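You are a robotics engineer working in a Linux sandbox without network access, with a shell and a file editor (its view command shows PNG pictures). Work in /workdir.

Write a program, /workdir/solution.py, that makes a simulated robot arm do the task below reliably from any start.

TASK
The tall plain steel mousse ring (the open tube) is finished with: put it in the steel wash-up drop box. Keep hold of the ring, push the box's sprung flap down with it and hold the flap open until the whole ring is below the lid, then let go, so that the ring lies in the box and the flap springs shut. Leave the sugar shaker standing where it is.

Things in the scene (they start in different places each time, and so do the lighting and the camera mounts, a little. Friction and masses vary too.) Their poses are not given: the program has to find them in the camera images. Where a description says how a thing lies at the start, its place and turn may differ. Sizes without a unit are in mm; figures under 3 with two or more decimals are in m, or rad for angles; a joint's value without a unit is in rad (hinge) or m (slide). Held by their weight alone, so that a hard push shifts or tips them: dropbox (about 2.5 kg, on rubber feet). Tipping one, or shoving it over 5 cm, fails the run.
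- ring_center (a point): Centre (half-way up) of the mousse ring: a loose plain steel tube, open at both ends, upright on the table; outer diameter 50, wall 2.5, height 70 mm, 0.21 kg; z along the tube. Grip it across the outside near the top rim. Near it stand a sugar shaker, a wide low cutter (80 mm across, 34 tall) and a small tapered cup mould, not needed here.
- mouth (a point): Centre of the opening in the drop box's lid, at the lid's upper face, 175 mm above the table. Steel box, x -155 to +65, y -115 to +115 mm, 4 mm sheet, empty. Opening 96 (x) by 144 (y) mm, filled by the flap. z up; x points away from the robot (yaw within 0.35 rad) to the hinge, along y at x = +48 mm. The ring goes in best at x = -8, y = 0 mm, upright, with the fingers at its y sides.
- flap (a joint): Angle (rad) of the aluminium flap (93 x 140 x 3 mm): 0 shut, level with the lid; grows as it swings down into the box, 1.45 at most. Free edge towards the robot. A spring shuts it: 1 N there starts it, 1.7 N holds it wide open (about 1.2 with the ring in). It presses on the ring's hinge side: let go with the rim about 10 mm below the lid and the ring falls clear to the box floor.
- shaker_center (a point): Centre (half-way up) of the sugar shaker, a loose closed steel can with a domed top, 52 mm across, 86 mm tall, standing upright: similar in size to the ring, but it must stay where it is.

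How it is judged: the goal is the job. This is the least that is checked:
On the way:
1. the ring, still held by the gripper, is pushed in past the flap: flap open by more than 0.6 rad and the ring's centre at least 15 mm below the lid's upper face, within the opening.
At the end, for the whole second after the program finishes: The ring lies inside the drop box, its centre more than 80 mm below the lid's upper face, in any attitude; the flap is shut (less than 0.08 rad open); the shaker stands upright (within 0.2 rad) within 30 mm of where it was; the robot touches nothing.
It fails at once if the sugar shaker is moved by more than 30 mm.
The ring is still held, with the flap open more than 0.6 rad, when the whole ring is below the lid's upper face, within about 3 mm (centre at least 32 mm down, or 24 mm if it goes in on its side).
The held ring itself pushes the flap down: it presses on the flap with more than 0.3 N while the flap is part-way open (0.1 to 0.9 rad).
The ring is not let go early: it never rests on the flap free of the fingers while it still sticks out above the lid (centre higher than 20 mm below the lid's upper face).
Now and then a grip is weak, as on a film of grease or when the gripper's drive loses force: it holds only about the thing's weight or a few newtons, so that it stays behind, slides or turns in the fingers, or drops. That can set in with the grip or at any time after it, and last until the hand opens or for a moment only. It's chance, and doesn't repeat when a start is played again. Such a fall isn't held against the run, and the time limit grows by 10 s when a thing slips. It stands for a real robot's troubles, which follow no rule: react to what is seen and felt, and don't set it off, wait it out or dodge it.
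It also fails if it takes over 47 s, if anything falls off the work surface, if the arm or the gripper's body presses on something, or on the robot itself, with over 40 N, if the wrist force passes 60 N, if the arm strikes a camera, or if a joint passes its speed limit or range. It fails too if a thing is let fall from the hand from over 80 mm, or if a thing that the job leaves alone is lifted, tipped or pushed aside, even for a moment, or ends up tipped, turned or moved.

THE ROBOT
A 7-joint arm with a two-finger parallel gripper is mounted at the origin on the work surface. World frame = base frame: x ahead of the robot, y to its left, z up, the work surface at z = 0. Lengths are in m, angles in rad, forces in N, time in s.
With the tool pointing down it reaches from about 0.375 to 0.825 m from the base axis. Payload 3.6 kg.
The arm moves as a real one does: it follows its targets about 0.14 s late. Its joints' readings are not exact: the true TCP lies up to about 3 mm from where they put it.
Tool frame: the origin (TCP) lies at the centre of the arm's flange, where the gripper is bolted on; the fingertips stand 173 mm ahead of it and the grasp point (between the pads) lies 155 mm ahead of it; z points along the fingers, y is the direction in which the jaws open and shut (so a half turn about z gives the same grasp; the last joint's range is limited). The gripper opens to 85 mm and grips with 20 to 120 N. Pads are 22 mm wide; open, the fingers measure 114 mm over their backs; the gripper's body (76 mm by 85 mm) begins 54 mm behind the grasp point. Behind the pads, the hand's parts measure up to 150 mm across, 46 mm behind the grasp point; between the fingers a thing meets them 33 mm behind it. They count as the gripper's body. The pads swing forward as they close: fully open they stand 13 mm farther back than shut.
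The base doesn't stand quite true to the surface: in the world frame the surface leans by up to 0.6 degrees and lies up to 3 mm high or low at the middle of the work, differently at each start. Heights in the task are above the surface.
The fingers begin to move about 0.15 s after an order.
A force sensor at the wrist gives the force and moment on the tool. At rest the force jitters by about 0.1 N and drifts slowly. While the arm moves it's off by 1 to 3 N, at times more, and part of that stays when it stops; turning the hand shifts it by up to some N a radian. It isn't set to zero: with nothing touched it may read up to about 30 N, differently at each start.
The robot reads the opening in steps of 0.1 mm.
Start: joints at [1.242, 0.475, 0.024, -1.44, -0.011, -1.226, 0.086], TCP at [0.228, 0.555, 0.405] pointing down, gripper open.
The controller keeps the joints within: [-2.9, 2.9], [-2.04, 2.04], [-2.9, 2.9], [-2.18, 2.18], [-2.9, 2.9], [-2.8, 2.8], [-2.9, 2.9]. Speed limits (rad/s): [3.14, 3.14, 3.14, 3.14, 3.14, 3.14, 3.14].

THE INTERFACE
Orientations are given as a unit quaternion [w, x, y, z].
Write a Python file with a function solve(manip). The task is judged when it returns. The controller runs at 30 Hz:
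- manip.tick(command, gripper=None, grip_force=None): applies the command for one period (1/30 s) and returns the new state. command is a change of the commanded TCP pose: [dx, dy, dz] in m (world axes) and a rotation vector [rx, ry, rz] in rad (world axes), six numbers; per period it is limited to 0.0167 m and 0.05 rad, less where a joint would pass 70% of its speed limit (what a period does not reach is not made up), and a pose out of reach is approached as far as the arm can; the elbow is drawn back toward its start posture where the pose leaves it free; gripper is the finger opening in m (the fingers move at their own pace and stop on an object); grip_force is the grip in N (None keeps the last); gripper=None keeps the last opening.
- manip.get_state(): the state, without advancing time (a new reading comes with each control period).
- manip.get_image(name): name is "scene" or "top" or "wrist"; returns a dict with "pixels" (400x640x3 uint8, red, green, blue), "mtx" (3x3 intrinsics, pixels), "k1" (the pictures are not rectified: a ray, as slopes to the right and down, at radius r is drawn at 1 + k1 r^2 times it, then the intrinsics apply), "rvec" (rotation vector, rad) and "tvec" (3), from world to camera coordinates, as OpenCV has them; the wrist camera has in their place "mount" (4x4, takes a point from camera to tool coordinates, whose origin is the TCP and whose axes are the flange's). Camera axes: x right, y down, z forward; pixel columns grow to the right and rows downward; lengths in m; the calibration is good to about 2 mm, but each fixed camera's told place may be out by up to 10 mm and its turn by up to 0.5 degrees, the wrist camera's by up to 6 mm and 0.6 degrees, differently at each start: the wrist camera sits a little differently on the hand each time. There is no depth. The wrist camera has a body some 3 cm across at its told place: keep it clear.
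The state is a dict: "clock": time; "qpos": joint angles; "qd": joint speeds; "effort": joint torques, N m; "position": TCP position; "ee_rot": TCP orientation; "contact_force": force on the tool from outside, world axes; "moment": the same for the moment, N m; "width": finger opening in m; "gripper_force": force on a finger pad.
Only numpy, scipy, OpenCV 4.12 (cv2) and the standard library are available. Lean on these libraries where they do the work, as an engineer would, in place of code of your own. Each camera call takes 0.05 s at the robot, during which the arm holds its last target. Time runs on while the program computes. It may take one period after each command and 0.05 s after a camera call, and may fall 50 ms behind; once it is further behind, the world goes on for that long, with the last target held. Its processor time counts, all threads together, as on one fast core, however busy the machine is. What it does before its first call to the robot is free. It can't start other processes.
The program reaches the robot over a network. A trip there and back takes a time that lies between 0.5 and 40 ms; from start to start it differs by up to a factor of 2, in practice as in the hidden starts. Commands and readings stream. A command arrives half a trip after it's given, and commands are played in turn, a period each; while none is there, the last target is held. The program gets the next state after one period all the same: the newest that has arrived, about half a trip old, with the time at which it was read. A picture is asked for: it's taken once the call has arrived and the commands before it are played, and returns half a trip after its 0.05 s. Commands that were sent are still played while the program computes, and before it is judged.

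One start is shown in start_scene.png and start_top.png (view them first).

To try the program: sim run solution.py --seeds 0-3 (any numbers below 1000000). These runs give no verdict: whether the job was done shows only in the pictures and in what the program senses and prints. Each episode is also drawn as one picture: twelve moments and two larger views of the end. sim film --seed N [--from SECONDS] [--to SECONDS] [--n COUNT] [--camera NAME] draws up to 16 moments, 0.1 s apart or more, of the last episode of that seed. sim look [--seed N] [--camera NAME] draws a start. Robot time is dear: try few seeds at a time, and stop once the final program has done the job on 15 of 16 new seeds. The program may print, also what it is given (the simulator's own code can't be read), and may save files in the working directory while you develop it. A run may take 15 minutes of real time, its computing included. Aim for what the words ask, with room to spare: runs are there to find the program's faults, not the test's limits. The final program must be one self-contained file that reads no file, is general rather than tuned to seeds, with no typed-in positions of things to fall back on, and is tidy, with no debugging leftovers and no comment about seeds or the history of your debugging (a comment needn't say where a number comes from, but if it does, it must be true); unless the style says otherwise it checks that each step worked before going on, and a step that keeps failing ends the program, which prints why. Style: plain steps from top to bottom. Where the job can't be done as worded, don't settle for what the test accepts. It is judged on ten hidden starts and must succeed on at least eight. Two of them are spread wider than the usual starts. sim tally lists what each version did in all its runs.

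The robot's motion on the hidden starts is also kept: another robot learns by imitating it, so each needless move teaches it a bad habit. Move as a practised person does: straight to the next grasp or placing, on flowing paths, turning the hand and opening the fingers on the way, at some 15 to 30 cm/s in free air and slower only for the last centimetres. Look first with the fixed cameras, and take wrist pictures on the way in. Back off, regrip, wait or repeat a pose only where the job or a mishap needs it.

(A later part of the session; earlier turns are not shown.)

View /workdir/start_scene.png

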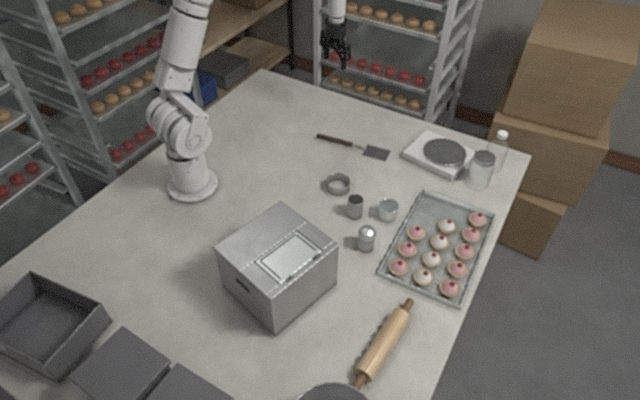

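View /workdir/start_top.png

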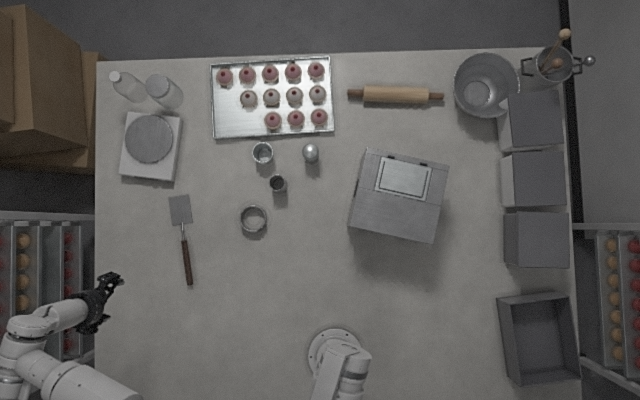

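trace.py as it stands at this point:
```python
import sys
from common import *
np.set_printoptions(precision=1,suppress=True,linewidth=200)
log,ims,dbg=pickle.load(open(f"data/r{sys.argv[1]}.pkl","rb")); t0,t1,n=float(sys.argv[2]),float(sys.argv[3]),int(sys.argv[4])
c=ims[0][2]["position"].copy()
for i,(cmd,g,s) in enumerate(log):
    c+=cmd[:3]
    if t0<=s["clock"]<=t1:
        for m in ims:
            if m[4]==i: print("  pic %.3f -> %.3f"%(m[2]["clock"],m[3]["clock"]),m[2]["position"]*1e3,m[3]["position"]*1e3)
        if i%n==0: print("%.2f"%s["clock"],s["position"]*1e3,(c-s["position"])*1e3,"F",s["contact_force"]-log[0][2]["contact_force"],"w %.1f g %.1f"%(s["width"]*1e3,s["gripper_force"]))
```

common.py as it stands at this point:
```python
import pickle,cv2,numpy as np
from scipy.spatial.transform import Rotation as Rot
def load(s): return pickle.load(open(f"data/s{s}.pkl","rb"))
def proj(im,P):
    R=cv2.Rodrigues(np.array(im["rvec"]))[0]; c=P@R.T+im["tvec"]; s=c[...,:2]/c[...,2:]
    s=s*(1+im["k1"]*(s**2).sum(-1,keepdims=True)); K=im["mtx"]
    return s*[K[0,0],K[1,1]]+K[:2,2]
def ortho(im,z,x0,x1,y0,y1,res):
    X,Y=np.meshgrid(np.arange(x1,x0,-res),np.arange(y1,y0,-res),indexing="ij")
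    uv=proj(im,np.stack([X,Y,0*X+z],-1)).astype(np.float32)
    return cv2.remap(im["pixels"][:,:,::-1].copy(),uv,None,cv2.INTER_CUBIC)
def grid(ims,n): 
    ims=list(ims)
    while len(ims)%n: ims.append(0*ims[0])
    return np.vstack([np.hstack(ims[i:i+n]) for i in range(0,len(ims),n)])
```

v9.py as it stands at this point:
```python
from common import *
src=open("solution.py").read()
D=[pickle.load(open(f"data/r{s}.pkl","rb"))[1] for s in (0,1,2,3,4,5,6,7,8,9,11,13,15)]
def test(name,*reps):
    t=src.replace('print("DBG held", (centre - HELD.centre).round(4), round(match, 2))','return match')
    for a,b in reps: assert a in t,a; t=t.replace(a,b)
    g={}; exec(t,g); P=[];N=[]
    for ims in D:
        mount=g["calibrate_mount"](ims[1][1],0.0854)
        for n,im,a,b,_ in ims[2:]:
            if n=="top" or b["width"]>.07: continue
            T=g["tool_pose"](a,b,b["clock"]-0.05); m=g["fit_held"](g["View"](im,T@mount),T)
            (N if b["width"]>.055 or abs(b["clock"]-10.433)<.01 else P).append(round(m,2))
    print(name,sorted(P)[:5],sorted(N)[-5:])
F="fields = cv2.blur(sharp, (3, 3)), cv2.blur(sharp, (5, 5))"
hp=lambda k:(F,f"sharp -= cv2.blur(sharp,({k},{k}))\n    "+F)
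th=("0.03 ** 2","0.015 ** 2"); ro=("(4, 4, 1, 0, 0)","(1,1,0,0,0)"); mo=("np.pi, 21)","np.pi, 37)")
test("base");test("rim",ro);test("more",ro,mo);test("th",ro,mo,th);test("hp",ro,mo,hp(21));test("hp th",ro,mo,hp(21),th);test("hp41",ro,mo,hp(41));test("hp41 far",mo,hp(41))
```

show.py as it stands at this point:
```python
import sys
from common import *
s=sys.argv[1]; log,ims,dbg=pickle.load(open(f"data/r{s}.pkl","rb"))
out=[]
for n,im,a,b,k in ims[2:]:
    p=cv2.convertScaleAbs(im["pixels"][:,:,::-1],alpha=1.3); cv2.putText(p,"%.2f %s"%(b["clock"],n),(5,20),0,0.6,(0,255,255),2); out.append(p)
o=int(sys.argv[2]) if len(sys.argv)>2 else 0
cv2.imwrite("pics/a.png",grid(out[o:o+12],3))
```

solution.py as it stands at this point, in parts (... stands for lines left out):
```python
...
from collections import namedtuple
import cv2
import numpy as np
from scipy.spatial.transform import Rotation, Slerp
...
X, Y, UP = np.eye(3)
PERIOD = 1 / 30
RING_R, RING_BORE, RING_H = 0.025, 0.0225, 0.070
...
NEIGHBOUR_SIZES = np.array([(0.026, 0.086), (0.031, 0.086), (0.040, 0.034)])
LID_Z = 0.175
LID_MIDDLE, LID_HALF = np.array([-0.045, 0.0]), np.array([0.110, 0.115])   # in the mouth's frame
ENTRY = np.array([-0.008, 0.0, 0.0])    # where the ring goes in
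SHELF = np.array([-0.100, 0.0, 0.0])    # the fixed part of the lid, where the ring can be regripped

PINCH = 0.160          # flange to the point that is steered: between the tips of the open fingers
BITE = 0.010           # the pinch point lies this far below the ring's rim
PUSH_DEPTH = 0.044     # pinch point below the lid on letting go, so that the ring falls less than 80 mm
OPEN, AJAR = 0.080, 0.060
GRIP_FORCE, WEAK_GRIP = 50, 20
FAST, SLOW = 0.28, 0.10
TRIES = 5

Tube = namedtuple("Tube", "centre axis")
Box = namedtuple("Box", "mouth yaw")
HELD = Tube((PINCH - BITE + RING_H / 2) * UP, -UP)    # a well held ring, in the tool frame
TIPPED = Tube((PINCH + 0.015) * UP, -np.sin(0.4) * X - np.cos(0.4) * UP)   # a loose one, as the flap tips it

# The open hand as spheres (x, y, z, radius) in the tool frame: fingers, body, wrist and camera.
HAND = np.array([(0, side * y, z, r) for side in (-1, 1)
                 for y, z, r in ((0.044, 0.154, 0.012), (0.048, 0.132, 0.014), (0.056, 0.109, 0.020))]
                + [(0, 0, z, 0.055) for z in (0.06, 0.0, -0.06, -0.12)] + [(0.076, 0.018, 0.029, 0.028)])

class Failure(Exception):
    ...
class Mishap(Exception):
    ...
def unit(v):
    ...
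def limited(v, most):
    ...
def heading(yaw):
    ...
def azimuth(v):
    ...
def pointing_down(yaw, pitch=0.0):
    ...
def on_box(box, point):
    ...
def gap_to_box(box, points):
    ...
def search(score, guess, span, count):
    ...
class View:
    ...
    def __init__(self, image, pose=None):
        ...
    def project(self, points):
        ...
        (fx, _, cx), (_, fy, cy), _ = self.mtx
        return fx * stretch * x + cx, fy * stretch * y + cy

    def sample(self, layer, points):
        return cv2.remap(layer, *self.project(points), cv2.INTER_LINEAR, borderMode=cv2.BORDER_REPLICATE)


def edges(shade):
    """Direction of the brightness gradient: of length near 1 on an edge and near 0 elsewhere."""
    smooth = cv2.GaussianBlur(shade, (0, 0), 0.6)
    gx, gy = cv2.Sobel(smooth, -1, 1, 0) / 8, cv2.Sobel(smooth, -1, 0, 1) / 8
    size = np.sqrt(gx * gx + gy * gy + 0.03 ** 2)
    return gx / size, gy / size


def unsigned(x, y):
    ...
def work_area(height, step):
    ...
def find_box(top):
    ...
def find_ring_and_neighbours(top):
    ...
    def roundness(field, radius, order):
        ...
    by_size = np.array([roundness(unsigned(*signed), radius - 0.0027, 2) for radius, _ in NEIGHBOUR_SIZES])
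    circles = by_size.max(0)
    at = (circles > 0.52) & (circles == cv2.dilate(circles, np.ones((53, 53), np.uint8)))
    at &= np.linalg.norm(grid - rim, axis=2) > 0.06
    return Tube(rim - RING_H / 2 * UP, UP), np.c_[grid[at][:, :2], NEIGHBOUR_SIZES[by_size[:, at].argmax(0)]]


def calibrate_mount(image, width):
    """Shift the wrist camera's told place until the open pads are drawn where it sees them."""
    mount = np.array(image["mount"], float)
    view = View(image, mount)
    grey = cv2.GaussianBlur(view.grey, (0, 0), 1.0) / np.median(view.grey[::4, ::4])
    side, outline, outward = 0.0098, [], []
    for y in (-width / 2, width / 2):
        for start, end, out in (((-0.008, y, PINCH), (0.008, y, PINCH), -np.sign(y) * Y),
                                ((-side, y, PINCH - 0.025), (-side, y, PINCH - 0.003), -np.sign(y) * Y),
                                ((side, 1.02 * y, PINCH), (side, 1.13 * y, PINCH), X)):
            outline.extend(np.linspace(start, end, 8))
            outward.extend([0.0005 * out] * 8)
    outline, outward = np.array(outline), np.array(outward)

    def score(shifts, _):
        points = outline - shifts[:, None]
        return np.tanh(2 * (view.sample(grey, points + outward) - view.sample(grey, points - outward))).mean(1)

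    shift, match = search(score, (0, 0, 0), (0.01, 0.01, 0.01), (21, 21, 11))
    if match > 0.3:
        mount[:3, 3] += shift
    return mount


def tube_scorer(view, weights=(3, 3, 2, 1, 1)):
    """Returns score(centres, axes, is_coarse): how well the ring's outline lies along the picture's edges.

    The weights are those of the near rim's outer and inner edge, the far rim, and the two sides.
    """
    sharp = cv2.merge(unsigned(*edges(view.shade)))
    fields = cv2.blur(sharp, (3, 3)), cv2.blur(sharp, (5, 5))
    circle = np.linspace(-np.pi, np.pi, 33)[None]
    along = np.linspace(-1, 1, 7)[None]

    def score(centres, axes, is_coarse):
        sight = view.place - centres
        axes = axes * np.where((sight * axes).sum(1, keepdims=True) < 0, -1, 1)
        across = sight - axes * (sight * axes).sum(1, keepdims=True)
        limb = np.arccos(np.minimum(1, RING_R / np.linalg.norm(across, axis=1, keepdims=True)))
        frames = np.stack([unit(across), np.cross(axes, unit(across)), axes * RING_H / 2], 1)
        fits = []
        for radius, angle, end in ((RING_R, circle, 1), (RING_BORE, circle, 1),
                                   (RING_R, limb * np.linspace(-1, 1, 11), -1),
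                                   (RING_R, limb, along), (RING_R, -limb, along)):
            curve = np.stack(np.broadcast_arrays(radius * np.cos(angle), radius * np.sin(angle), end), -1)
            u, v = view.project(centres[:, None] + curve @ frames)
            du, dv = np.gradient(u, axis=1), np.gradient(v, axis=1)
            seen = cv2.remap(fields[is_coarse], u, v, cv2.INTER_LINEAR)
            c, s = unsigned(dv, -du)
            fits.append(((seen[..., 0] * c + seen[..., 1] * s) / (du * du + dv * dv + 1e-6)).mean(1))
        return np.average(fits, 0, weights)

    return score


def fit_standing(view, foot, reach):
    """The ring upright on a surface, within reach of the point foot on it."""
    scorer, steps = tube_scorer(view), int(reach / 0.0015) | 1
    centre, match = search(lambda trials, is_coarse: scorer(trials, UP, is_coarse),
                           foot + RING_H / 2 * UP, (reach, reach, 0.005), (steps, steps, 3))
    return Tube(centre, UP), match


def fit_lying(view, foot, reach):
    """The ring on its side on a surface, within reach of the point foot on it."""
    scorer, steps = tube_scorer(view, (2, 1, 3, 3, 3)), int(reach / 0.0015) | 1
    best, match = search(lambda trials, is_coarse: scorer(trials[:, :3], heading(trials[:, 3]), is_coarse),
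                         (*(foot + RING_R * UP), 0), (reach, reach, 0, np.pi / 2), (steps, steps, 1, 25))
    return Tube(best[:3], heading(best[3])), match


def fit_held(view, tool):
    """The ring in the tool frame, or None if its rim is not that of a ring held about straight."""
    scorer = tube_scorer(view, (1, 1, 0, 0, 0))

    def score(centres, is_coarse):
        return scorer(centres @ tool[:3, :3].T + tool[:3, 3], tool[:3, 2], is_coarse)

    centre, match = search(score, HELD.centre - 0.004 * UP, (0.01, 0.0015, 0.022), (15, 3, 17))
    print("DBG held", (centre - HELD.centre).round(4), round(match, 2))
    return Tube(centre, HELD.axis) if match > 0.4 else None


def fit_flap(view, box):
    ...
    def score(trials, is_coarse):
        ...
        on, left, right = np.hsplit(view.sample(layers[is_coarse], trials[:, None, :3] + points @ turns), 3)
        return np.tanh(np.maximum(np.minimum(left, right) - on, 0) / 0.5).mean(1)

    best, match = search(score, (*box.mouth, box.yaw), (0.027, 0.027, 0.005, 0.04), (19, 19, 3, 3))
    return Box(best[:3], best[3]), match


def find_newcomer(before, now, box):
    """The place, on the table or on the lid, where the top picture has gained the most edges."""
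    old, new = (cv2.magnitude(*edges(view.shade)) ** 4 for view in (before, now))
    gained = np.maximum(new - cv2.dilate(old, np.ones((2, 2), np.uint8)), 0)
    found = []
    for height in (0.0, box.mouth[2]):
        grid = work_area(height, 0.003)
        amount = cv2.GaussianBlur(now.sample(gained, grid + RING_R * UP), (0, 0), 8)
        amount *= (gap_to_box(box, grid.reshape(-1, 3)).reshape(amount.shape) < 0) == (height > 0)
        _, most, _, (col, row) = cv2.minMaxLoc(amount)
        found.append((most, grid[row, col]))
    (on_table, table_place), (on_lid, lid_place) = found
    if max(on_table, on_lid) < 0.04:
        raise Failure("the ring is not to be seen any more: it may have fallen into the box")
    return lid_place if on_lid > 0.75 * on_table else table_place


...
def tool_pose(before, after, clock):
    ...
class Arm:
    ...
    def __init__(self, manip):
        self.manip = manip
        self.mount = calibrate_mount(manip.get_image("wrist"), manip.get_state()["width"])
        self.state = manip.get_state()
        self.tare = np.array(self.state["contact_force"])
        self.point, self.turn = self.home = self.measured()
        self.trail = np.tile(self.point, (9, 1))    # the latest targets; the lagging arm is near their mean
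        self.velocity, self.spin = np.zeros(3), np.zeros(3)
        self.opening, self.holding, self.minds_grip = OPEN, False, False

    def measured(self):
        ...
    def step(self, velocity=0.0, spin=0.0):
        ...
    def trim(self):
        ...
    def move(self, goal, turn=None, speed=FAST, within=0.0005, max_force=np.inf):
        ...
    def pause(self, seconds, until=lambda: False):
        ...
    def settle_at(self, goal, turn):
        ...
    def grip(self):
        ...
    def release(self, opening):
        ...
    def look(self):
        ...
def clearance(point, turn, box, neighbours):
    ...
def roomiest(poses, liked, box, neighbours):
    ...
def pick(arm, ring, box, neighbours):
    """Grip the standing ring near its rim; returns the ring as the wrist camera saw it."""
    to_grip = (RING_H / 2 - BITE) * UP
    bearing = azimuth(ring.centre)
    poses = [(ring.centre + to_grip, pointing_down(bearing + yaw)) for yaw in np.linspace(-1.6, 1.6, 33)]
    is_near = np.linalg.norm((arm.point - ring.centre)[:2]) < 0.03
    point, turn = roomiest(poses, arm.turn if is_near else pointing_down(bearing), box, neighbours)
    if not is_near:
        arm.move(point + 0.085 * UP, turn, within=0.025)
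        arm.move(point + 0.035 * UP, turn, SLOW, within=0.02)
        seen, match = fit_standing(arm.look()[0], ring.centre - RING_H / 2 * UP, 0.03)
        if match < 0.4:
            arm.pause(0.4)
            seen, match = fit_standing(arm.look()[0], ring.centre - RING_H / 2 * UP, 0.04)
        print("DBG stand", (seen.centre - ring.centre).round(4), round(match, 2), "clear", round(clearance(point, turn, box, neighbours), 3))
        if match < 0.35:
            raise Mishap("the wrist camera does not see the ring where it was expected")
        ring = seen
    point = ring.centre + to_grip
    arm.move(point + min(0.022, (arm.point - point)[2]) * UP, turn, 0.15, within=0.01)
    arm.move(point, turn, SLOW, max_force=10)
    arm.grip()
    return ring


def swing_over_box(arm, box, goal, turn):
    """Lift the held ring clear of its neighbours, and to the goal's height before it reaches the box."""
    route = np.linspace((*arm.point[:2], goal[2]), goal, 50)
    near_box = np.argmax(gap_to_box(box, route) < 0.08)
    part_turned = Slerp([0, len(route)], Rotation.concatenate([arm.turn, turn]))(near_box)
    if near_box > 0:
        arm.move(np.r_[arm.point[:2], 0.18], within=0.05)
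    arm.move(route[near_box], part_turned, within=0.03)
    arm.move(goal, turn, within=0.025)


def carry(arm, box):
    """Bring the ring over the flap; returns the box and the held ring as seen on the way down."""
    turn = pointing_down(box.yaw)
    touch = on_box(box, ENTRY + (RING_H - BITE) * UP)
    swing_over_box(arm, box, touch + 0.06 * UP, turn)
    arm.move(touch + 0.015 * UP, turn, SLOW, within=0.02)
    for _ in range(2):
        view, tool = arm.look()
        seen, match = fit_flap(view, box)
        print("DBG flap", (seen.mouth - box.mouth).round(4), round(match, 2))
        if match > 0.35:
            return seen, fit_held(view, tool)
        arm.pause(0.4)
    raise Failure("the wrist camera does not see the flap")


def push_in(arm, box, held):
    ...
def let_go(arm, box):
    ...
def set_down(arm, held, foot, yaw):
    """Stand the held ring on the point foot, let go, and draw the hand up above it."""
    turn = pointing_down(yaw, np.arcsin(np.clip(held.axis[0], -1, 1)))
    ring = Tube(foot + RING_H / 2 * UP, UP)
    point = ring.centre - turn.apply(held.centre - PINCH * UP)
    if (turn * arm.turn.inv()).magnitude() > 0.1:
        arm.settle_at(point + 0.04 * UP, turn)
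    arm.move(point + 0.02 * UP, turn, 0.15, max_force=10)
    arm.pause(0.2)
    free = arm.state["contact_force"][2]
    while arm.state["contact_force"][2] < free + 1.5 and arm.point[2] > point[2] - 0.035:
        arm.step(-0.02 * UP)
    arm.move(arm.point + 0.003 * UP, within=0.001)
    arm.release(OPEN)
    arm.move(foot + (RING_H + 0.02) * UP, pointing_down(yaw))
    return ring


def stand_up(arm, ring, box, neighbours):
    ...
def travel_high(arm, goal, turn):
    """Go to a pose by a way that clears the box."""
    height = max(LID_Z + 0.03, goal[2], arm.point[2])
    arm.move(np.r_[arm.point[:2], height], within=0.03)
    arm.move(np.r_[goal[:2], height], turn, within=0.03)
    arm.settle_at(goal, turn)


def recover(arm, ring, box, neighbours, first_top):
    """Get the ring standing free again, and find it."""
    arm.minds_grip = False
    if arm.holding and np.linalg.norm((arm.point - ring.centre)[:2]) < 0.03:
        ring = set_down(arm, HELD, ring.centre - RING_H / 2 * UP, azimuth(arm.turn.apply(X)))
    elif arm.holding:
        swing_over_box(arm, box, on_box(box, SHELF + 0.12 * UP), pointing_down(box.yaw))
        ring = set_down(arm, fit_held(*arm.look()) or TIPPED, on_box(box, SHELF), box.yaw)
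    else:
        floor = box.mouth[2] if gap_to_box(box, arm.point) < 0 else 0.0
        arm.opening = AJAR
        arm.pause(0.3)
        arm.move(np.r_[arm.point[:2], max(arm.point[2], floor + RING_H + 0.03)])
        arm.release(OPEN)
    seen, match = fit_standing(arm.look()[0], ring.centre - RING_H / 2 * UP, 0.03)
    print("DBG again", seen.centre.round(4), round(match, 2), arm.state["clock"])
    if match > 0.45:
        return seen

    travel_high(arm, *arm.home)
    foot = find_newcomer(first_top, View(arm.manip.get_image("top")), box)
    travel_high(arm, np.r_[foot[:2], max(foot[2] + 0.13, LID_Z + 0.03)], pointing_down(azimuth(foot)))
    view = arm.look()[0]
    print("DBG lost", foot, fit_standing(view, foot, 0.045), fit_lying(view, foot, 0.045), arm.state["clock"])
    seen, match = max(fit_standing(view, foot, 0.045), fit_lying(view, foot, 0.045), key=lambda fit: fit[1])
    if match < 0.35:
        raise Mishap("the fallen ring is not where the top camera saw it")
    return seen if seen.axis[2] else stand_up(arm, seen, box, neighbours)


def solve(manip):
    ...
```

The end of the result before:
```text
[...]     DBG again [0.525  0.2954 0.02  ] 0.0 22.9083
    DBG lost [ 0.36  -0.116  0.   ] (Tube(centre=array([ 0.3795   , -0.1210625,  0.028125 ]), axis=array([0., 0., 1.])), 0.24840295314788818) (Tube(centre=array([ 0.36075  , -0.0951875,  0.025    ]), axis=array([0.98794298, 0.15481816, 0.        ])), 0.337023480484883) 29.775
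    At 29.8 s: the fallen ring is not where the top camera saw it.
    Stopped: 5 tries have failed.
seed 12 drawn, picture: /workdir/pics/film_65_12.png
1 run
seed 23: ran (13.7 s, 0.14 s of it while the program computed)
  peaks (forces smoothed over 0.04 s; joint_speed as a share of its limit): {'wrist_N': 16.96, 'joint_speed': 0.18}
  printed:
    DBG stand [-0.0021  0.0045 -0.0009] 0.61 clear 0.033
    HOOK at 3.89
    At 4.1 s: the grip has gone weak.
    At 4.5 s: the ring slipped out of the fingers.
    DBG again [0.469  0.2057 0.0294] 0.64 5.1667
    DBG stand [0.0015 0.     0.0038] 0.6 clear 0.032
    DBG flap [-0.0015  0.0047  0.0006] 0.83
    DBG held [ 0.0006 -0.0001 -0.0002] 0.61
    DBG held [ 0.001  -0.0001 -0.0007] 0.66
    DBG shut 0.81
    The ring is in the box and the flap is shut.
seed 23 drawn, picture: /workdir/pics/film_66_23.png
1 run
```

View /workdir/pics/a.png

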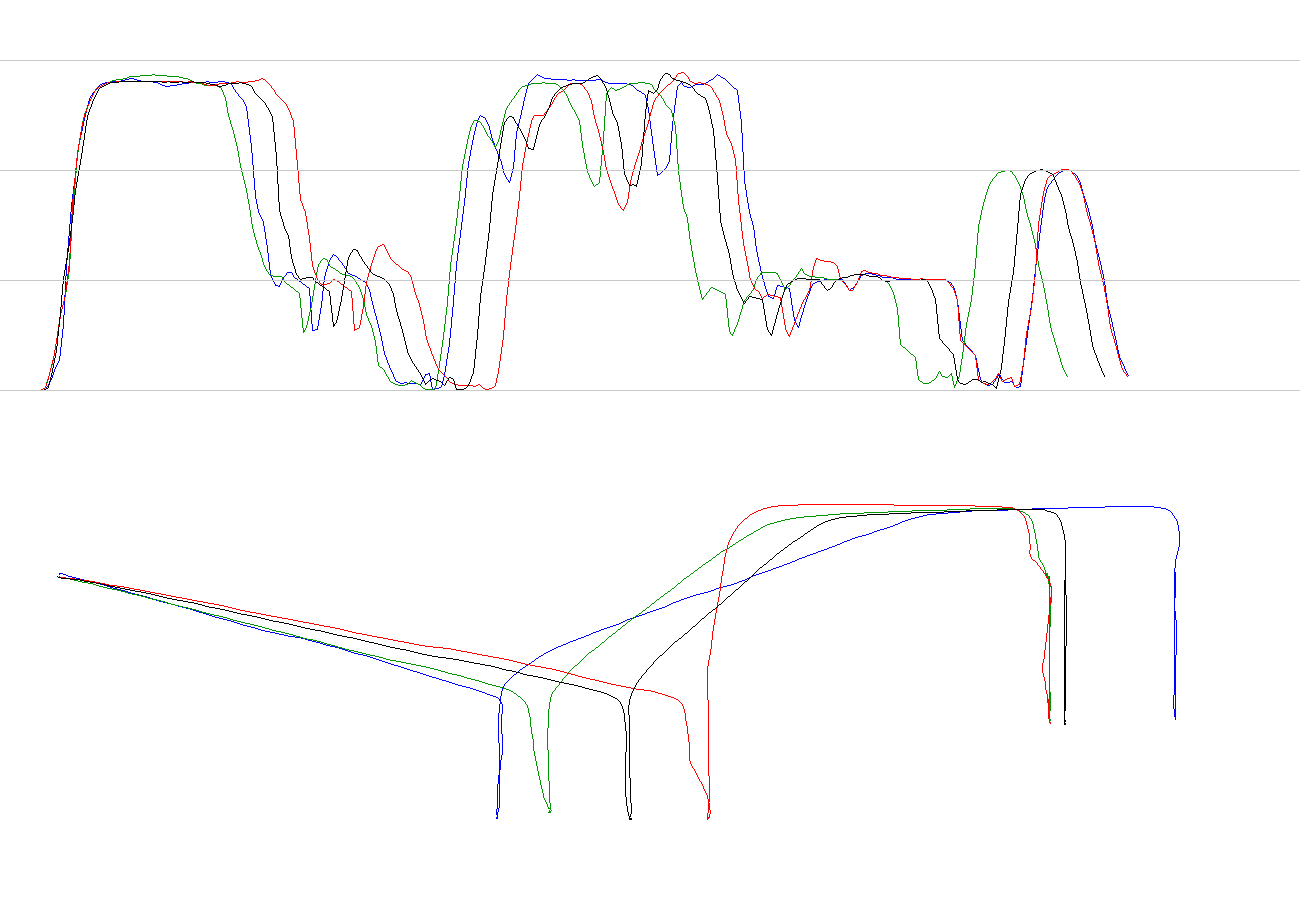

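```bash
cd /workdir; python3 show.py 12; python3 -c "
import cv2;a=cv2.imread('pics/a.png');cv2.imwrite('pics/a.png',a[:800])"; python3 trace.py 3 7.6 11.6 3 | awk '{print $1,$(NF-7),$(NF-6),$(NF-5),$(NF-4),$(NF-2)}' | paste - - -
```

View /workdir/pics/a.png

```text
7.60 [ 1.1 0.7 -2.3] 48.6	7.70 [ 0.3 -1.2 -2.4] 48.6	7.80 [ 0.2 -1.5 -2.2] 48.6
7.90 F [-0. -1.1 -1.9] 48.6	8.00 [ 0.1 -0.9 -2.2] 48.6	8.10 [ 0.4 -1.1 -2.3] 48.6
8.20 [ 0.1 -1.2 -2.5] 48.6	8.30 [ 0.1 -0.9 -1.8] 48.6	8.40 0.2 -1.5 -2. ] 48.6
8.50 [ 0.2 -1.1 -2.3] 48.6	8.60 [ 0.5 -0.8 -2.3] 48.6	8.70 [ 0.2 -0.9 -2.3] 48.6
8.80 [ 0.1 -0.8 -2.2] 48.6	8.90 [ 0.4 -1.1 -2.6] 48.6	9.00 [ 0.9 -1.2 -2.4] 48.6
9.10 [ 0.7 -0.8 -2.3] 48.6	9.20 [-0.4 -0.7 8. ] 48.6	9.30 F [-3.4 1.6 27.2] 48.6
9.40 F [-3.9 1.2 29.1] 48.6	9.50 F [-0.9 -1.5 13.7] 50.1	9.60 [ 0.1 -1.2 -0.3] 64.1
9.70 F [-0.2 -1. -0.3] 77.9	9.80 [ 0.4 -1.1 -0.1] 80.1	9.90 0.2 -1.2 -1. ] 80.1
10.00 [ 0.2 -1.2 -1.3] 80.1	10.10 [ 0.7 -0.7 -0.1] 80.1	pic [ 321.4 -197.5 416.4] 321.8
10.29 [ 0.4 -1.6 0.1] 80.1	10.39 [ 0.2 -1. -0.3] 80.1	10.49 F [-0.6 -1.2 1.4] 80.1
10.59 [ 0.1 -1.2 -0.2] 80.1	10.69 [ 0.2 -1.1 -0.2] 80.1	10.79 [-0.3 -0.6 -1. ] 80.1
10.89 [ 0.2 -1.1 -0.9] 80.1	10.99 [ 0.4 -1. -0.4] 78.6	11.09 [ 0.3 -1. -0.4] 65.1
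11.19 0.9 -5. 1. ] 50.4	11.29 F [-0.1 -1. 15.2] 48.7	11.39 F [-0.2 -2. 10.7] 48.7
11.49 F [-4.1 1. -2.2] 48.6	11.59 [ 0.1 -1.2 -2.8] 48.6
```

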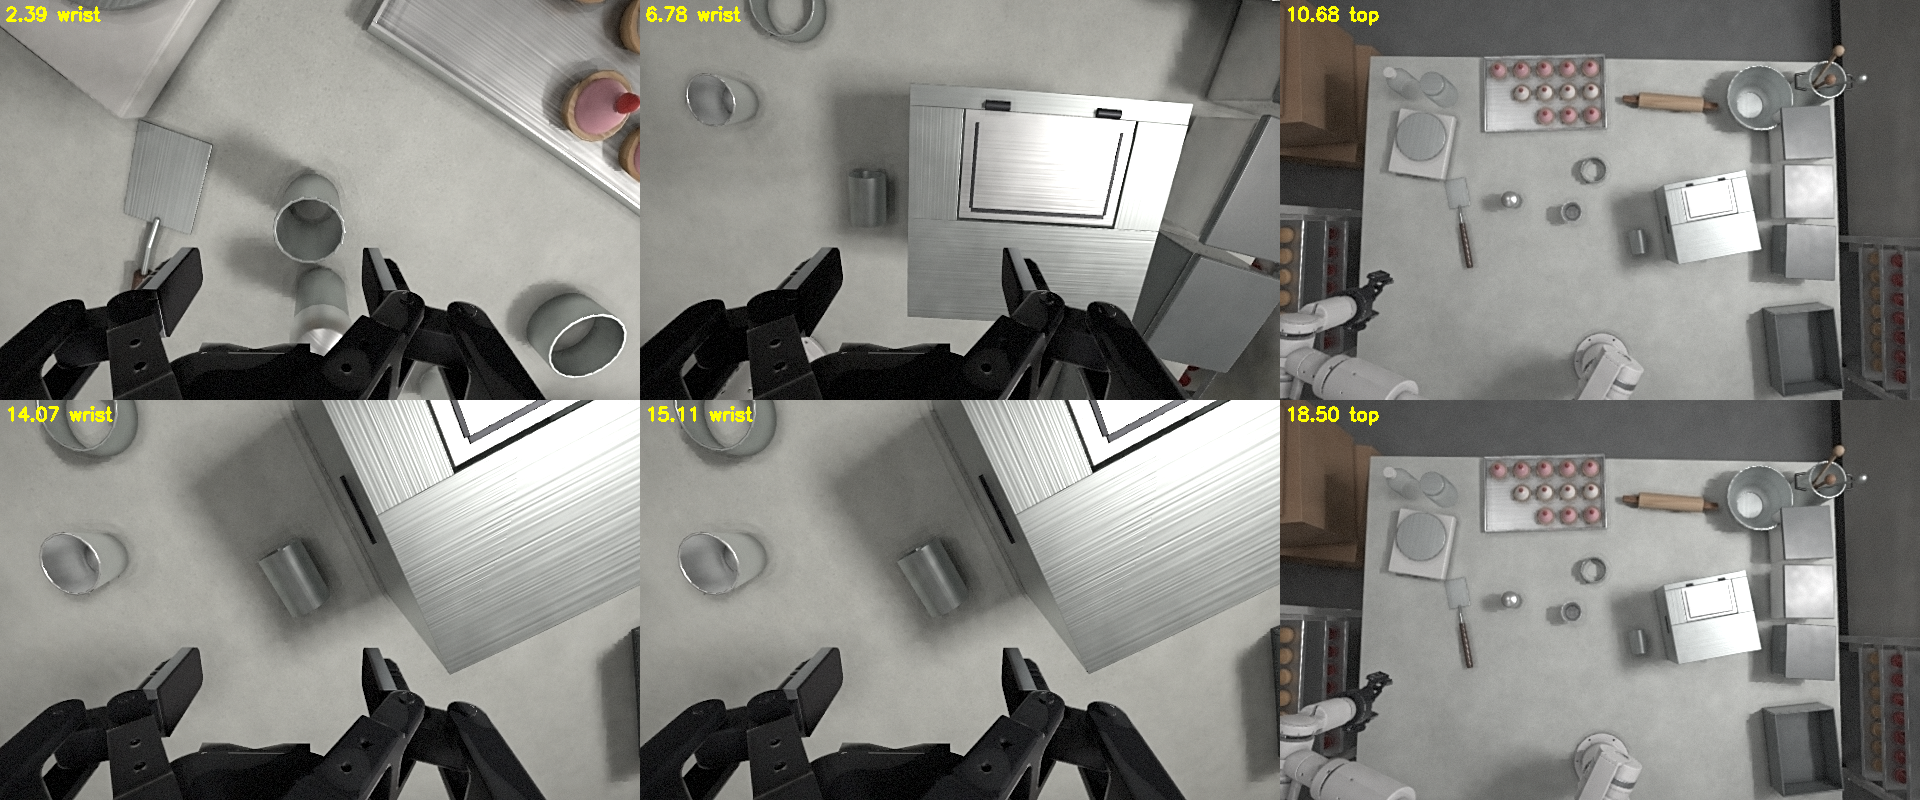

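```bash
cd /workdir; cat > v11.py <<'E'
from common import *
src=open("solution.py").read(); out=[]
for reps in ([],[("0.03 ** 2","0.015 ** 2")],[("0.03 ** 2","0.015 ** 2"),("(2, 1, 3, 3, 3)","(3, 1, 4, 2, 2)")]):
    t=src
    for a,b in reps: t=t.replace(a,b)
    g={}; exec(t,g)
    for s in (10,11,12):
        ims=pickle.load(open(f"data/r{s}.pkl","rb"))[1]; View=g["View"]; mount=g["calibrate_mount"](ims[1][1],0.0854); top=View(ims[0][1]); box=g["find_box"](top); foot=None
        for n,im,a,b,_ in ims[2:]:
            if n=="top": foot=g["find_newcomer"](top,View(im),box); continue
            if foot is None: continue
            T=g["tool_pose"](a,b,b["clock"]-0.05); v=View(im,T@mount); h,m=g["fit_lying"](v,foot,0.045); m2=g["fit_standing"](v,foot,0.045)[1]; foot=None
            p=cv2.resize(im["pixels"][110:260,230:380,::-1],None,fx=2,fy=2); q=np.linspace(0,6.28,24)[:,None]; U=np.array([0,0,1.])
            for e in(-1,1):
                for x,y in zip(*v.project(h.centre+e*.035*h.axis+.025*(np.cos(q)*U+np.sin(q)*np.cross(U,h.axis)))): cv2.circle(p,(int((x-229.5)*2),int((y-109.5)*2)),1,(0,0,255),-1)
            cv2.putText(p,"%.2f vs %.2f"%(m,m2),(5,20),0,.6,(0,255,255),2); out.append(p)
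cv2.imwrite("pics/a.png",grid(out,5))
E
python3 v11.py
```

View /workdir/pics/a.png

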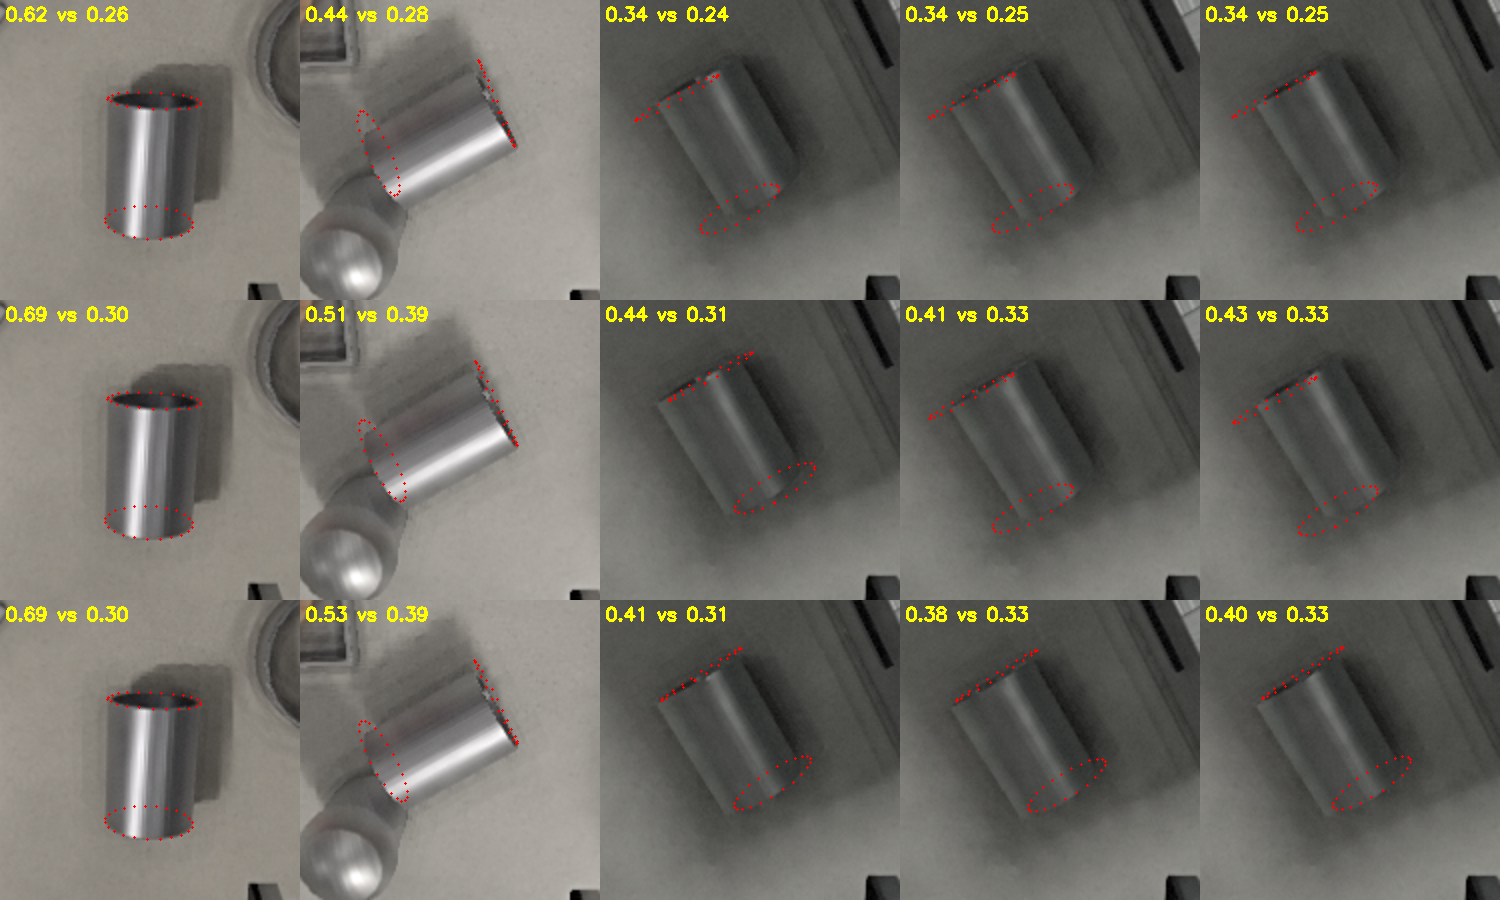

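```bash
cd /workdir; python3 - <<'E'
s=open("solution.py").read()
def between(a,b,new):
    global s
    i=s.index(a); j=s.index(b,i); s=s[:i]+new+s[j:]
def rep(a,b):
    global s
    assert a in s,a; s=s.replace(a,b)
rep("def edges(shade):","def edges(shade, faint=0.03):")
rep("of length near 1 on an edge and near 0 elsewhere.","of length near 1 on an edge, near 0 where it is under faint.")
rep("0.03 ** 2","faint ** 2")
rep("unsigned(*edges(view.shade))","unsigned(*edges(view.shade, faint=0.015))")
rep("(2, 1, 3, 3, 3)","(3, 1, 4, 2, 2)")
rep("match > 0.4 else None","match > 0.43 else None")
rep("        if match < 0.4:\n","        if match < 0.48:\n")
rep("        if match < 0.35:\n","        if match < 0.4:\n")
rep("    if match > 0.45:\n","    if match > 0.48:\n")
rep('''    if match < 0.35:
        raise Mishap("the fallen ring is not where the top camera saw it")''','''    if match < 0.33:
        raise Failure("the wrist camera cannot make out the fallen ring")''')
rep("PUSH_DEPTH = 0.044","PUSH_DEPTH = 0.047")
rep("part_turned, within=0.03)","part_turned, within=0.055 if near_box else 0.035)")
rep('''        arm.step(-0.02 * UP)
    arm.move(arm.point + 0.003 * UP, within=0.001)
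''','''        arm.step(-0.012 * UP)
    arm.opening, arm.holding = OPEN, False
    arm.move(arm.point + 0.006 * UP, within=0.003)
''')
rep("point + 0.02 * UP, turn, 0.15, max_force=10)","point + 0.014 * UP, turn, 0.15, max_force=10)")
rep("(PINCH + 0.015) * UP","(PINCH + 0.02) * UP")
rep('''        arm.move(point + 0.085 * UP, turn, within=0.025)
''','''        hover = point + 0.085 * UP
        if min(clearance(p, turn, box, []) for p in np.linspace(arm.point, hover, 12)) < 0.025:
            hover[2] = max(hover[2], LID_Z + 0.03)
        arm.move(hover, turn, within=0.025)
''')
rep('''    else:
        floor =''','''    elif gap_to_box(box, arm.point) < 0 and arm.point[2] < box.mouth[2]:
        let_go(arm, box)
        raise Failure("the ring fell into the box before it was let go; the flap is shut")
    else:
        floor =''')
rep('''    if match > 0.48:
        return seen

    travel_high(arm, *arm.home)''','''    if match < 0.48:
        seen = find_fallen(arm, box, first_top)
    is_standing = seen.axis[2] > 0.5
    return seen if is_standing else stand_up(arm, seen, box, neighbours)
@@def find_fallen(arm, box, first_top):
    """Move out of the top camera's way to see where the ring has gone, then look at it from close by."""
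    travel_high(arm, *arm.home)''')
rep("    return seen if seen.axis[2] else stand_up(arm, seen, box, neighbours)\n","    return seen\n@@")
a,f,b=s.split("@@"); s=(a+b).replace("def recover(",f+"\n\ndef recover(")
open("dbg.py","w").write(s)
open("solution.py","w").write("".join(l for l in s.splitlines(True) if "DBG" not in l))
E
cat > v12.py <<'E'
from common import *
from dbg import *
for s in (16,17,18,19,20,21,22,24,25,26,27,15,13):
    ims=pickle.load(open(f"data/r{s}.pkl","rb"))[1]; mount=calibrate_mount(ims[1][1],0.0854); ring,nb=find_ring_and_neighbours(View(ims[0][1]))
    def V(i): n,im,a,b,_=ims[i]; T=tool_pose(a,b,b["clock"]-0.05); return View(im,T@mount),T
    r,m=fit_standing(V(2)[0],ring.centre*(1,1,0),0.03); print(s,((r.centre-ring.centre)*1e3).round(1),round(m,2),"others",[round(fit_standing(V(2)[0],np.r_[n[:2],0],0.03)[1],2) for n in nb[:4]],end=" "); fit_held(*V(3))
E
python3 v12.py; sed -n '/^# -* moving/,$p' solution.py; sed -n 1,50p solution.py; awk 'length>112' solution.py
```

```text
16 [ 5.6  7.1 -0.9] 0.64 others [0.29, 0.37, 0.32] DBG held [-0.0008 -0.0003 -0.0031] 0.63
17 [ 11.6 -10.9  -0.3] 0.71 others [0.39, 0.38, 0.02, 0.02] DBG held [-0.0004 -0.0002 -0.0011] 0.72
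18 [-1.3 -6.2 -0.9] 0.65 others [0.29, 0.38, 0.3, 0.0] DBG held [-0.0006 -0.0002  0.0015] 0.66
19 [ -6.  -10.3  -4.4] 0.67 others [0.19, 0.52, 0.1, 0.08] DBG held [-0.0002 -0.0001 -0.0026] 0.52
20 [ 2.8  5.6 -4.4] 0.64 others [0.27, 0.27, 0.48] DBG held [ 0.0006 -0.0003 -0.0037] 0.66
21 [ -8.8 -12.4  -0.6] 0.78 others [0.56, 0.39, 0.09, 0.0] DBG held [ 0.     -0.0006 -0.0014] 0.63
22 [ 1.7  1.1 -4.4] 0.76 others [0.58, 0.44, 0.04, 0.0] DBG held [ 0.0002 -0.0007 -0.0014] 0.63
24 [  7.9 -13.5  -2.8] 0.71 others [0.28, 0.51, 0.32, 0.0] DBG held [-0.0032 -0.0006 -0.0013] 0.57
25 [ 6.   0.  -5.3] 0.63 others [0.01, 0.35, 0.04, 0.0] DBG held [ 0.0016  0.0002 -0.0066] 0.59
26 [12.  -2.6 -7.8] 0.67 others [0.36, 0.22, 0.5, 0.0] DBG held [-0.0016 -0.0011 -0.0031] 0.63
27 [-6.7  2.4 -0.9] 0.69 others [0.39, 0.42, 0.23, 0.0] DBG held [ 0.0003 -0.0004 -0.0007] 0.66
15 [-3.  -4.7 -8.1] 0.68 others [0.23, 0.15, 0.38, 0.05] DBG held [ 0.0027  0.     -0.0047] 0.55
13 [-9.2 -8.8 -4.4] 0.68 others [0.13, 0.12, 0.52, 0.0] DBG held [-0.0001 -0.0002 -0.0045] 0.64
# ---------------------------------------------------------------- moving

def tool_pose(before, after, clock):
    """The tool's pose at a time between two readings."""
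    share = np.clip((clock - before["clock"]) / max(after["clock"] - before["clock"], 1e-6), 0, 1)
    turns = Rotation.from_quat([before["ee_rot"], after["ee_rot"]], scalar_first=True)
    pose = np.eye(4)
    pose[:3, :3] = Slerp([0, 1], turns)(share).as_matrix()
    pose[:3, 3] = np.average([before["position"], after["position"]], 0, [1 - share, share])
    return pose


class Arm:
    """Steers the pinch point with bounded acceleration, so that one move flows into the next."""

    def __init__(self, manip):
        self.manip = manip
        self.mount = calibrate_mount(manip.get_image("wrist"), manip.get_state()["width"])
        self.state = manip.get_state()
        self.tare = np.array(self.state["contact_force"])
        self.point, self.turn = self.home = self.measured()
        self.trail = np.tile(self.point, (9, 1))    # the latest targets; the lagging arm is near their mean
        self.velocity, self.spin = np.zeros(3), np.zeros(3)
        self.opening, self.holding, self.minds_grip = OPEN, False, False

    def measured(self):
        turn = Rotation.from_quat(self.state["ee_rot"], scalar_first=True)
        return self.state["position"] + turn.apply(PINCH * UP), turn

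    def step(self, velocity=0.0, spin=0.0):
        self.velocity = self.velocity + limited(velocity - self.velocity, 0.9 * PERIOD)
        self.spin = self.spin + limited(spin - self.spin, 4.0 * PERIOD)
        turn = Rotation.from_rotvec(self.spin * PERIOD) * self.turn
        shift = self.velocity * PERIOD - PINCH * (turn.apply(UP) - self.turn.apply(UP))
        self.point, self.turn = self.point + self.velocity * PERIOD, turn
        self.state = self.manip.tick(np.r_[shift, self.spin * PERIOD], self.opening, GRIP_FORCE)
        self.trim()
        if self.holding and self.state["width"] < 0.044:
            self.holding = self.minds_grip = False
            raise Mishap("the ring slipped out of the fingers")
        if self.minds_grip and self.state["gripper_force"] < WEAK_GRIP:
            self.minds_grip = False
            raise Mishap("the grip has gone weak")

    def trim(self):
        """Draw the assumed target towards the readings, across the path only, where lag does not tell."""
        self.trail = np.vstack([self.trail[1:], self.point])
        error, path = self.measured()[0] - self.trail.mean(0), self.trail[-1] - self.trail[0]
        error -= path * (error @ path) / (path @ path + 0.004 ** 2)
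        self.point, self.trail = self.point + 0.07 * error, self.trail + 0.07 * error

    def move(self, goal, turn=None, speed=FAST, within=0.0005, max_force=np.inf):
        """Head for a pose and return, still moving, once within the given distance of it.

        A hard push against the motion stops it; so does any change of force by more than max_force.
        """
        turn = self.turn if turn is None else turn
        free = np.array(self.state["contact_force"])
        for _ in range(round(7 / PERIOD)):
            way, twist = goal - self.point, (turn * self.turn.inv()).as_rotvec()
            distance, angle = np.linalg.norm(way) + 1e-9, np.linalg.norm(twist) + 1e-9
            if distance < within and angle < 5 * within:
                return
            rate = min(min(speed, np.sqrt(distance)) / distance, min(1.3, np.sqrt(5 * angle)) / angle, 12)
            self.step(way * rate, twist * rate)
            force = np.array(self.state["contact_force"])
            if np.linalg.norm(force - free) > max_force or (self.tare - force) @ unit(way) > 25:
                self.velocity, self.spin = np.zeros(3), np.zeros(3)
                for _ in range(8):
                    self.step(0.08 * UP - 0.04 * unit(way))
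                raise Mishap("the hand or the ring ran into something")
        raise Failure("the arm does not reach its goal")

    def pause(self, seconds, until=lambda: False):
        for _ in range(round(seconds / PERIOD)):
            self.step()
            if until():
                return True
        return False

    def settle_at(self, goal, turn):
        """Move to a pose, and make up for what the joints' speed limits cut off on the way."""
        for _ in range(3):
            self.move(goal, turn)
            self.pause(0.3)
            point, reached = self.measured()
            if np.linalg.norm(point - goal) < 0.008 and (reached * turn.inv()).magnitude() < 0.04:
                return
            self.point, self.turn, self.trail[:] = point, reached, point
        raise Failure("the arm does not reach its goal")

    def grip(self):
        self.opening = 0.0
        firm = self.pause(1.0, until=lambda: self.state["gripper_force"] > 0.7 * GRIP_FORCE)
        if not firm or abs(self.state["width"] - 2 * RING_R) > 0.006:
            raise Mishap("the fingers got no firm hold of the ring")
        self.holding = self.minds_grip = True

    def release(self, opening):
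        self.opening, self.holding, self.minds_grip = opening, False, False
        if not self.pause(1.5, until=lambda: self.state["width"] > opening - 0.003):
            raise Failure("the fingers do not open")

    def look(self):
        """A wrist picture, and the tool's pose when it was taken."""
        image = self.manip.get_image("wrist")
        before, self.state = self.state, self.manip.get_state()
        tool = tool_pose(before, self.state, self.state["clock"] - 0.05)
        return View(image, tool @ self.mount), tool


def clearance(point, turn, box, neighbours):
    """The least distance of the open hand from the box and the other things."""
    centres = point + turn.apply(HAND[:, :3] - PINCH * UP)
    gaps = [np.maximum(gap_to_box(box, centres), centres[:, 2] - LID_Z)]
    gaps += [np.maximum(np.linalg.norm(centres[:, :2] - (x, y), axis=1) - radius, centres[:, 2] - height)
             for x, y, radius, height in neighbours]
    return np.min(gaps - HAND[:, 3])


def roomiest(poses, liked, box, neighbours):
    """Of the (point, turn) poses, the one with room around the hand and nearest to the liked turn."""
    return max(poses, key=lambda pose: min(clearance(*pose, box, neighbours), 0.03)
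               - 0.008 * (pose[1] * liked.inv()).magnitude())


# ---------------------------------------------------------------- the steps

def pick(arm, ring, box, neighbours):
    """Grip the standing ring near its rim; returns the ring as the wrist camera saw it."""
    to_grip = (RING_H / 2 - BITE) * UP
    bearing = azimuth(ring.centre)
    poses = [(ring.centre + to_grip, pointing_down(bearing + yaw)) for yaw in np.linspace(-1.6, 1.6, 33)]
    is_near = np.linalg.norm((arm.point - ring.centre)[:2]) < 0.03
    point, turn = roomiest(poses, arm.turn if is_near else pointing_down(bearing), box, neighbours)
    if not is_near:
        hover = point + 0.085 * UP
        if min(clearance(p, turn, box, []) for p in np.linspace(arm.point, hover, 12)) < 0.025:
            hover[2] = max(hover[2], LID_Z + 0.03)
        arm.move(hover, turn, within=0.025)
        arm.move(point + 0.035 * UP, turn, SLOW, within=0.02)
        seen, match = fit_standing(arm.look()[0], ring.centre - RING_H / 2 * UP, 0.03)
        if match < 0.48:
            arm.pause(0.4)
            seen, match = fit_standing(arm.look()[0], ring.centre - RING_H / 2 * UP, 0.04)
        if match < 0.4:
            raise Mishap("the wrist camera does not see the ring where it was expected")
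        ring = seen
    point = ring.centre + to_grip
    arm.move(point + min(0.022, (arm.point - point)[2]) * UP, turn, 0.15, within=0.01)
    arm.move(point, turn, SLOW, max_force=10)
    arm.grip()
    return ring


def swing_over_box(arm, box, goal, turn):
    """Lift the held ring clear of its neighbours, and to the goal's height before it reaches the box."""
    route = np.linspace((*arm.point[:2], goal[2]), goal, 50)
    near_box = np.argmax(gap_to_box(box, route) < 0.08)
    part_turned = Slerp([0, len(route)], Rotation.concatenate([arm.turn, turn]))(near_box)
    if near_box > 0:
        arm.move(np.r_[arm.point[:2], 0.18], within=0.05)
    arm.move(route[near_box], part_turned, within=0.055 if near_box else 0.035)
    arm.move(goal, turn, within=0.025)


def carry(arm, box):
    """Bring the ring over the flap; returns the box and the held ring as seen on the way down."""
    turn = pointing_down(box.yaw)
    touch = on_box(box, ENTRY + (RING_H - BITE) * UP)
    swing_over_box(arm, box, touch + 0.06 * UP, turn)
    arm.move(touch + 0.015 * UP, turn, SLOW, within=0.02)
    for _ in range(2):
        view, tool = arm.look()
        seen, match = fit_flap(view, box)
        if match > 0.35:
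            return seen, fit_held(view, tool)
        arm.pause(0.4)
    raise Failure("the wrist camera does not see the flap")


def push_in(arm, box, held):
    """Press the flap open with the ring, and check that the whole ring is then below the lid."""
    if held is None or abs(held.centre[2] - HELD.centre[2]) > 0.015:
        raise Mishap("the ring has shifted in the fingers")
    entry, turn = on_box(box, ENTRY - held.centre[0] * X), pointing_down(box.yaw)
    arm.move(entry + (RING_H - BITE + 0.008) * UP, turn, SLOW, within=0.008)
    arm.minds_grip = False      # from here the flap bears the ring, and its pose tells whether the grip held
    arm.move(entry - PUSH_DEPTH * UP, turn, SLOW, max_force=15)
    held = fit_held(*arm.look())
    if held is None or held.centre[2] < HELD.centre[2] - 0.02:
        raise Mishap("the flap has pushed the ring out of place in the fingers")


def let_go(arm, box):
    """Drop the ring, draw the fingers out, and check that the flap has sprung shut."""
    arm.release(AJAR)
    arm.move(np.r_[arm.point[:2], box.mouth[2] + 0.07], speed=0.2)
    for _ in range(3):
        arm.pause(0.2)
        match = fit_flap(arm.look()[0], box)[1]
        if match > 0.5:
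            return
    raise Failure("the flap has not shut")


# ---------------------------------------------------------------- after a mishap

def set_down(arm, held, foot, yaw):
    """Stand the held ring on the point foot, let go, and draw the hand up above it."""
    turn = pointing_down(yaw, np.arcsin(np.clip(held.axis[0], -1, 1)))
    ring = Tube(foot + RING_H / 2 * UP, UP)
    point = ring.centre - turn.apply(held.centre - PINCH * UP)
    if (turn * arm.turn.inv()).magnitude() > 0.1:
        arm.settle_at(point + 0.04 * UP, turn)
    arm.move(point + 0.014 * UP, turn, 0.15, max_force=10)
    arm.pause(0.2)
    free = arm.state["contact_force"][2]
    while arm.state["contact_force"][2] < free + 1.5 and arm.point[2] > point[2] - 0.035:
        arm.step(-0.012 * UP)
    arm.opening, arm.holding = OPEN, False
    arm.move(arm.point + 0.006 * UP, within=0.003)
    arm.release(OPEN)
    arm.move(foot + (RING_H + 0.02) * UP, pointing_down(yaw))
    return ring


def stand_up(arm, ring, box, neighbours):
    """Take a lying ring by one end, and stand it on the lid with the hand leaning out to the side."""
    lean, lever = 0.35, RING_H / 2 - 0.014
    bearing = azimuth(ring.centre)
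    poses = [(ring.centre + lever * end, pointing_down(azimuth(end), pitch))
             for end in (ring.axis, -ring.axis) if end @ heading(bearing / 2) > -0.1 for pitch in (-lean, 0)]
    point, turn = roomiest(poses, pointing_down(bearing, -lean), box, neighbours)
    if clearance(point, turn, box, neighbours) < -0.005:
        raise Failure("the ring lies too close to other things to be taken")
    travel_high(arm, point + 0.05 * UP, turn)
    arm.move(point, turn, SLOW, max_force=10)
    arm.grip()
    top_end = turn.inv().apply(unit(point - ring.centre))
    held = Tube(PINCH * UP - lever * top_end, top_end)
    swing_over_box(arm, box, on_box(box, SHELF + 0.12 * UP), pointing_down(box.yaw))
    return set_down(arm, held, on_box(box, SHELF), azimuth(on_box(box, SHELF)) - np.pi / 2)


def travel_high(arm, goal, turn):
    """Go to a pose by a way that clears the box."""
    height = max(LID_Z + 0.03, goal[2], arm.point[2])
    arm.move(np.r_[arm.point[:2], height], within=0.03)
    arm.move(np.r_[goal[:2], height], turn, within=0.03)
    arm.settle_at(goal, turn)


def find_fallen(arm, box, first_top):
    """Move out of the top camera's way to see where the ring has gone, then look at it from close by."""
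    travel_high(arm, *arm.home)
    foot = find_newcomer(first_top, View(arm.manip.get_image("top")), box)
    travel_high(arm, np.r_[foot[:2], max(foot[2] + 0.13, LID_Z + 0.03)], pointing_down(azimuth(foot)))
    view = arm.look()[0]
    seen, match = max(fit_standing(view, foot, 0.045), fit_lying(view, foot, 0.045), key=lambda fit: fit[1])
    if match < 0.33:
        raise Failure("the wrist camera cannot make out the fallen ring")
    return seen


def recover(arm, ring, box, neighbours, first_top):
    """Get the ring standing free again, and find it."""
    arm.minds_grip = False
    if arm.holding and np.linalg.norm((arm.point - ring.centre)[:2]) < 0.03:
        ring = set_down(arm, HELD, ring.centre - RING_H / 2 * UP, azimuth(arm.turn.apply(X)))
    elif arm.holding:
        swing_over_box(arm, box, on_box(box, SHELF + 0.12 * UP), pointing_down(box.yaw))
        ring = set_down(arm, fit_held(*arm.look()) or TIPPED, on_box(box, SHELF), box.yaw)
    elif gap_to_box(box, arm.point) < 0 and arm.point[2] < box.mouth[2]:
        let_go(arm, box)
        raise Failure("the ring fell into the box before it was let go; the flap is shut")
    else:
        floor = box.mouth[2] if gap_to_box(box, arm.point) < 0 else 0.0
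        arm.opening = AJAR
        arm.pause(0.3)
        arm.move(np.r_[arm.point[:2], max(arm.point[2], floor + RING_H + 0.03)])
        arm.release(OPEN)
    seen, match = fit_standing(arm.look()[0], ring.centre - RING_H / 2 * UP, 0.03)
    if match < 0.48:
        seen = find_fallen(arm, box, first_top)
    is_standing = seen.axis[2] > 0.5
    return seen if is_standing else stand_up(arm, seen, box, neighbours)


def solve(manip):
    try:
        top = View(manip.get_image("top"))
        box = find_box(top)
        ring, neighbours = find_ring_and_neighbours(top)
        arm = Arm(manip)
        for attempt in range(TRIES):
            try:
                if attempt:
                    ring = recover(arm, ring, box, neighbours, top)
                ring = pick(arm, ring, box, neighbours)
                box, held = carry(arm, box)
                push_in(arm, box, held)
                break
            except Mishap as mishap:
                print(f"At {arm.state['clock']:.1f} s: {mishap}.")
        else:
            raise Failure(f"{TRIES} tries have failed")
        let_go(arm, box)
        print("The ring is in the box and the flap is shut.")
    except (Failure, Mishap) as reason:
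        print(f"Stopped: {reason}.")
"""Put the tall steel mousse ring into the drop box, through its sprung flap.

The top camera finds the ring and the box, and wrist pictures on the way in refine both.
Lengths are in m, angles in rad, forces in N.
"""
from collections import namedtuple

import cv2
import numpy as np
from scipy.spatial.transform import Rotation, Slerp

cv2.setNumThreads(1)

X, Y, UP = np.eye(3)
PERIOD = 1 / 30

RING_R, RING_BORE, RING_H = 0.025, 0.0225, 0.070
# Radius and height of shaker, cup and cutter; the cup can be taken for the shaker, so it counts as tall.
NEIGHBOUR_SIZES = np.array([(0.026, 0.086), (0.031, 0.086), (0.040, 0.034)])
LID_Z = 0.175
LID_MIDDLE, LID_HALF = np.array([-0.045, 0.0]), np.array([0.110, 0.115])   # in the mouth's frame
ENTRY = np.array([-0.008, 0.0, 0.0])    # where the ring goes in
SHELF = np.array([-0.100, 0.0, 0.0])    # the fixed part of the lid, where the ring can be regripped

PINCH = 0.160          # flange to the point that is steered: between the tips of the open fingers
BITE = 0.010           # the pinch point lies this far below the ring's rim
PUSH_DEPTH = 0.047     # pinch point below the lid on letting go, so that the ring falls less than 80 mm
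OPEN, AJAR = 0.080, 0.060
GRIP_FORCE, WEAK_GRIP = 50, 20
FAST, SLOW = 0.28, 0.10
TRIES = 5

Tube = namedtuple("Tube", "centre axis")
Box = namedtuple("Box", "mouth yaw")
HELD = Tube((PINCH - BITE + RING_H / 2) * UP, -UP)    # a well held ring, in the tool frame
TIPPED = Tube((PINCH + 0.02) * UP, -np.sin(0.4) * X - np.cos(0.4) * UP)   # a loose one, as the flap tips it

# The open hand as spheres (x, y, z, radius) in the tool frame: fingers, body, wrist and camera.
HAND = np.array([(0, side * y, z, r) for side in (-1, 1)
                 for y, z, r in ((0.044, 0.154, 0.012), (0.048, 0.132, 0.014), (0.056, 0.109, 0.020))]
                + [(0, 0, z, 0.055) for z in (0.06, 0.0, -0.06, -0.12)] + [(0.076, 0.018, 0.029, 0.028)])


class Failure(Exception):
    """The job cannot go on."""


class Mishap(Exception):
    """A step went wrong in a way that another try may mend."""
```

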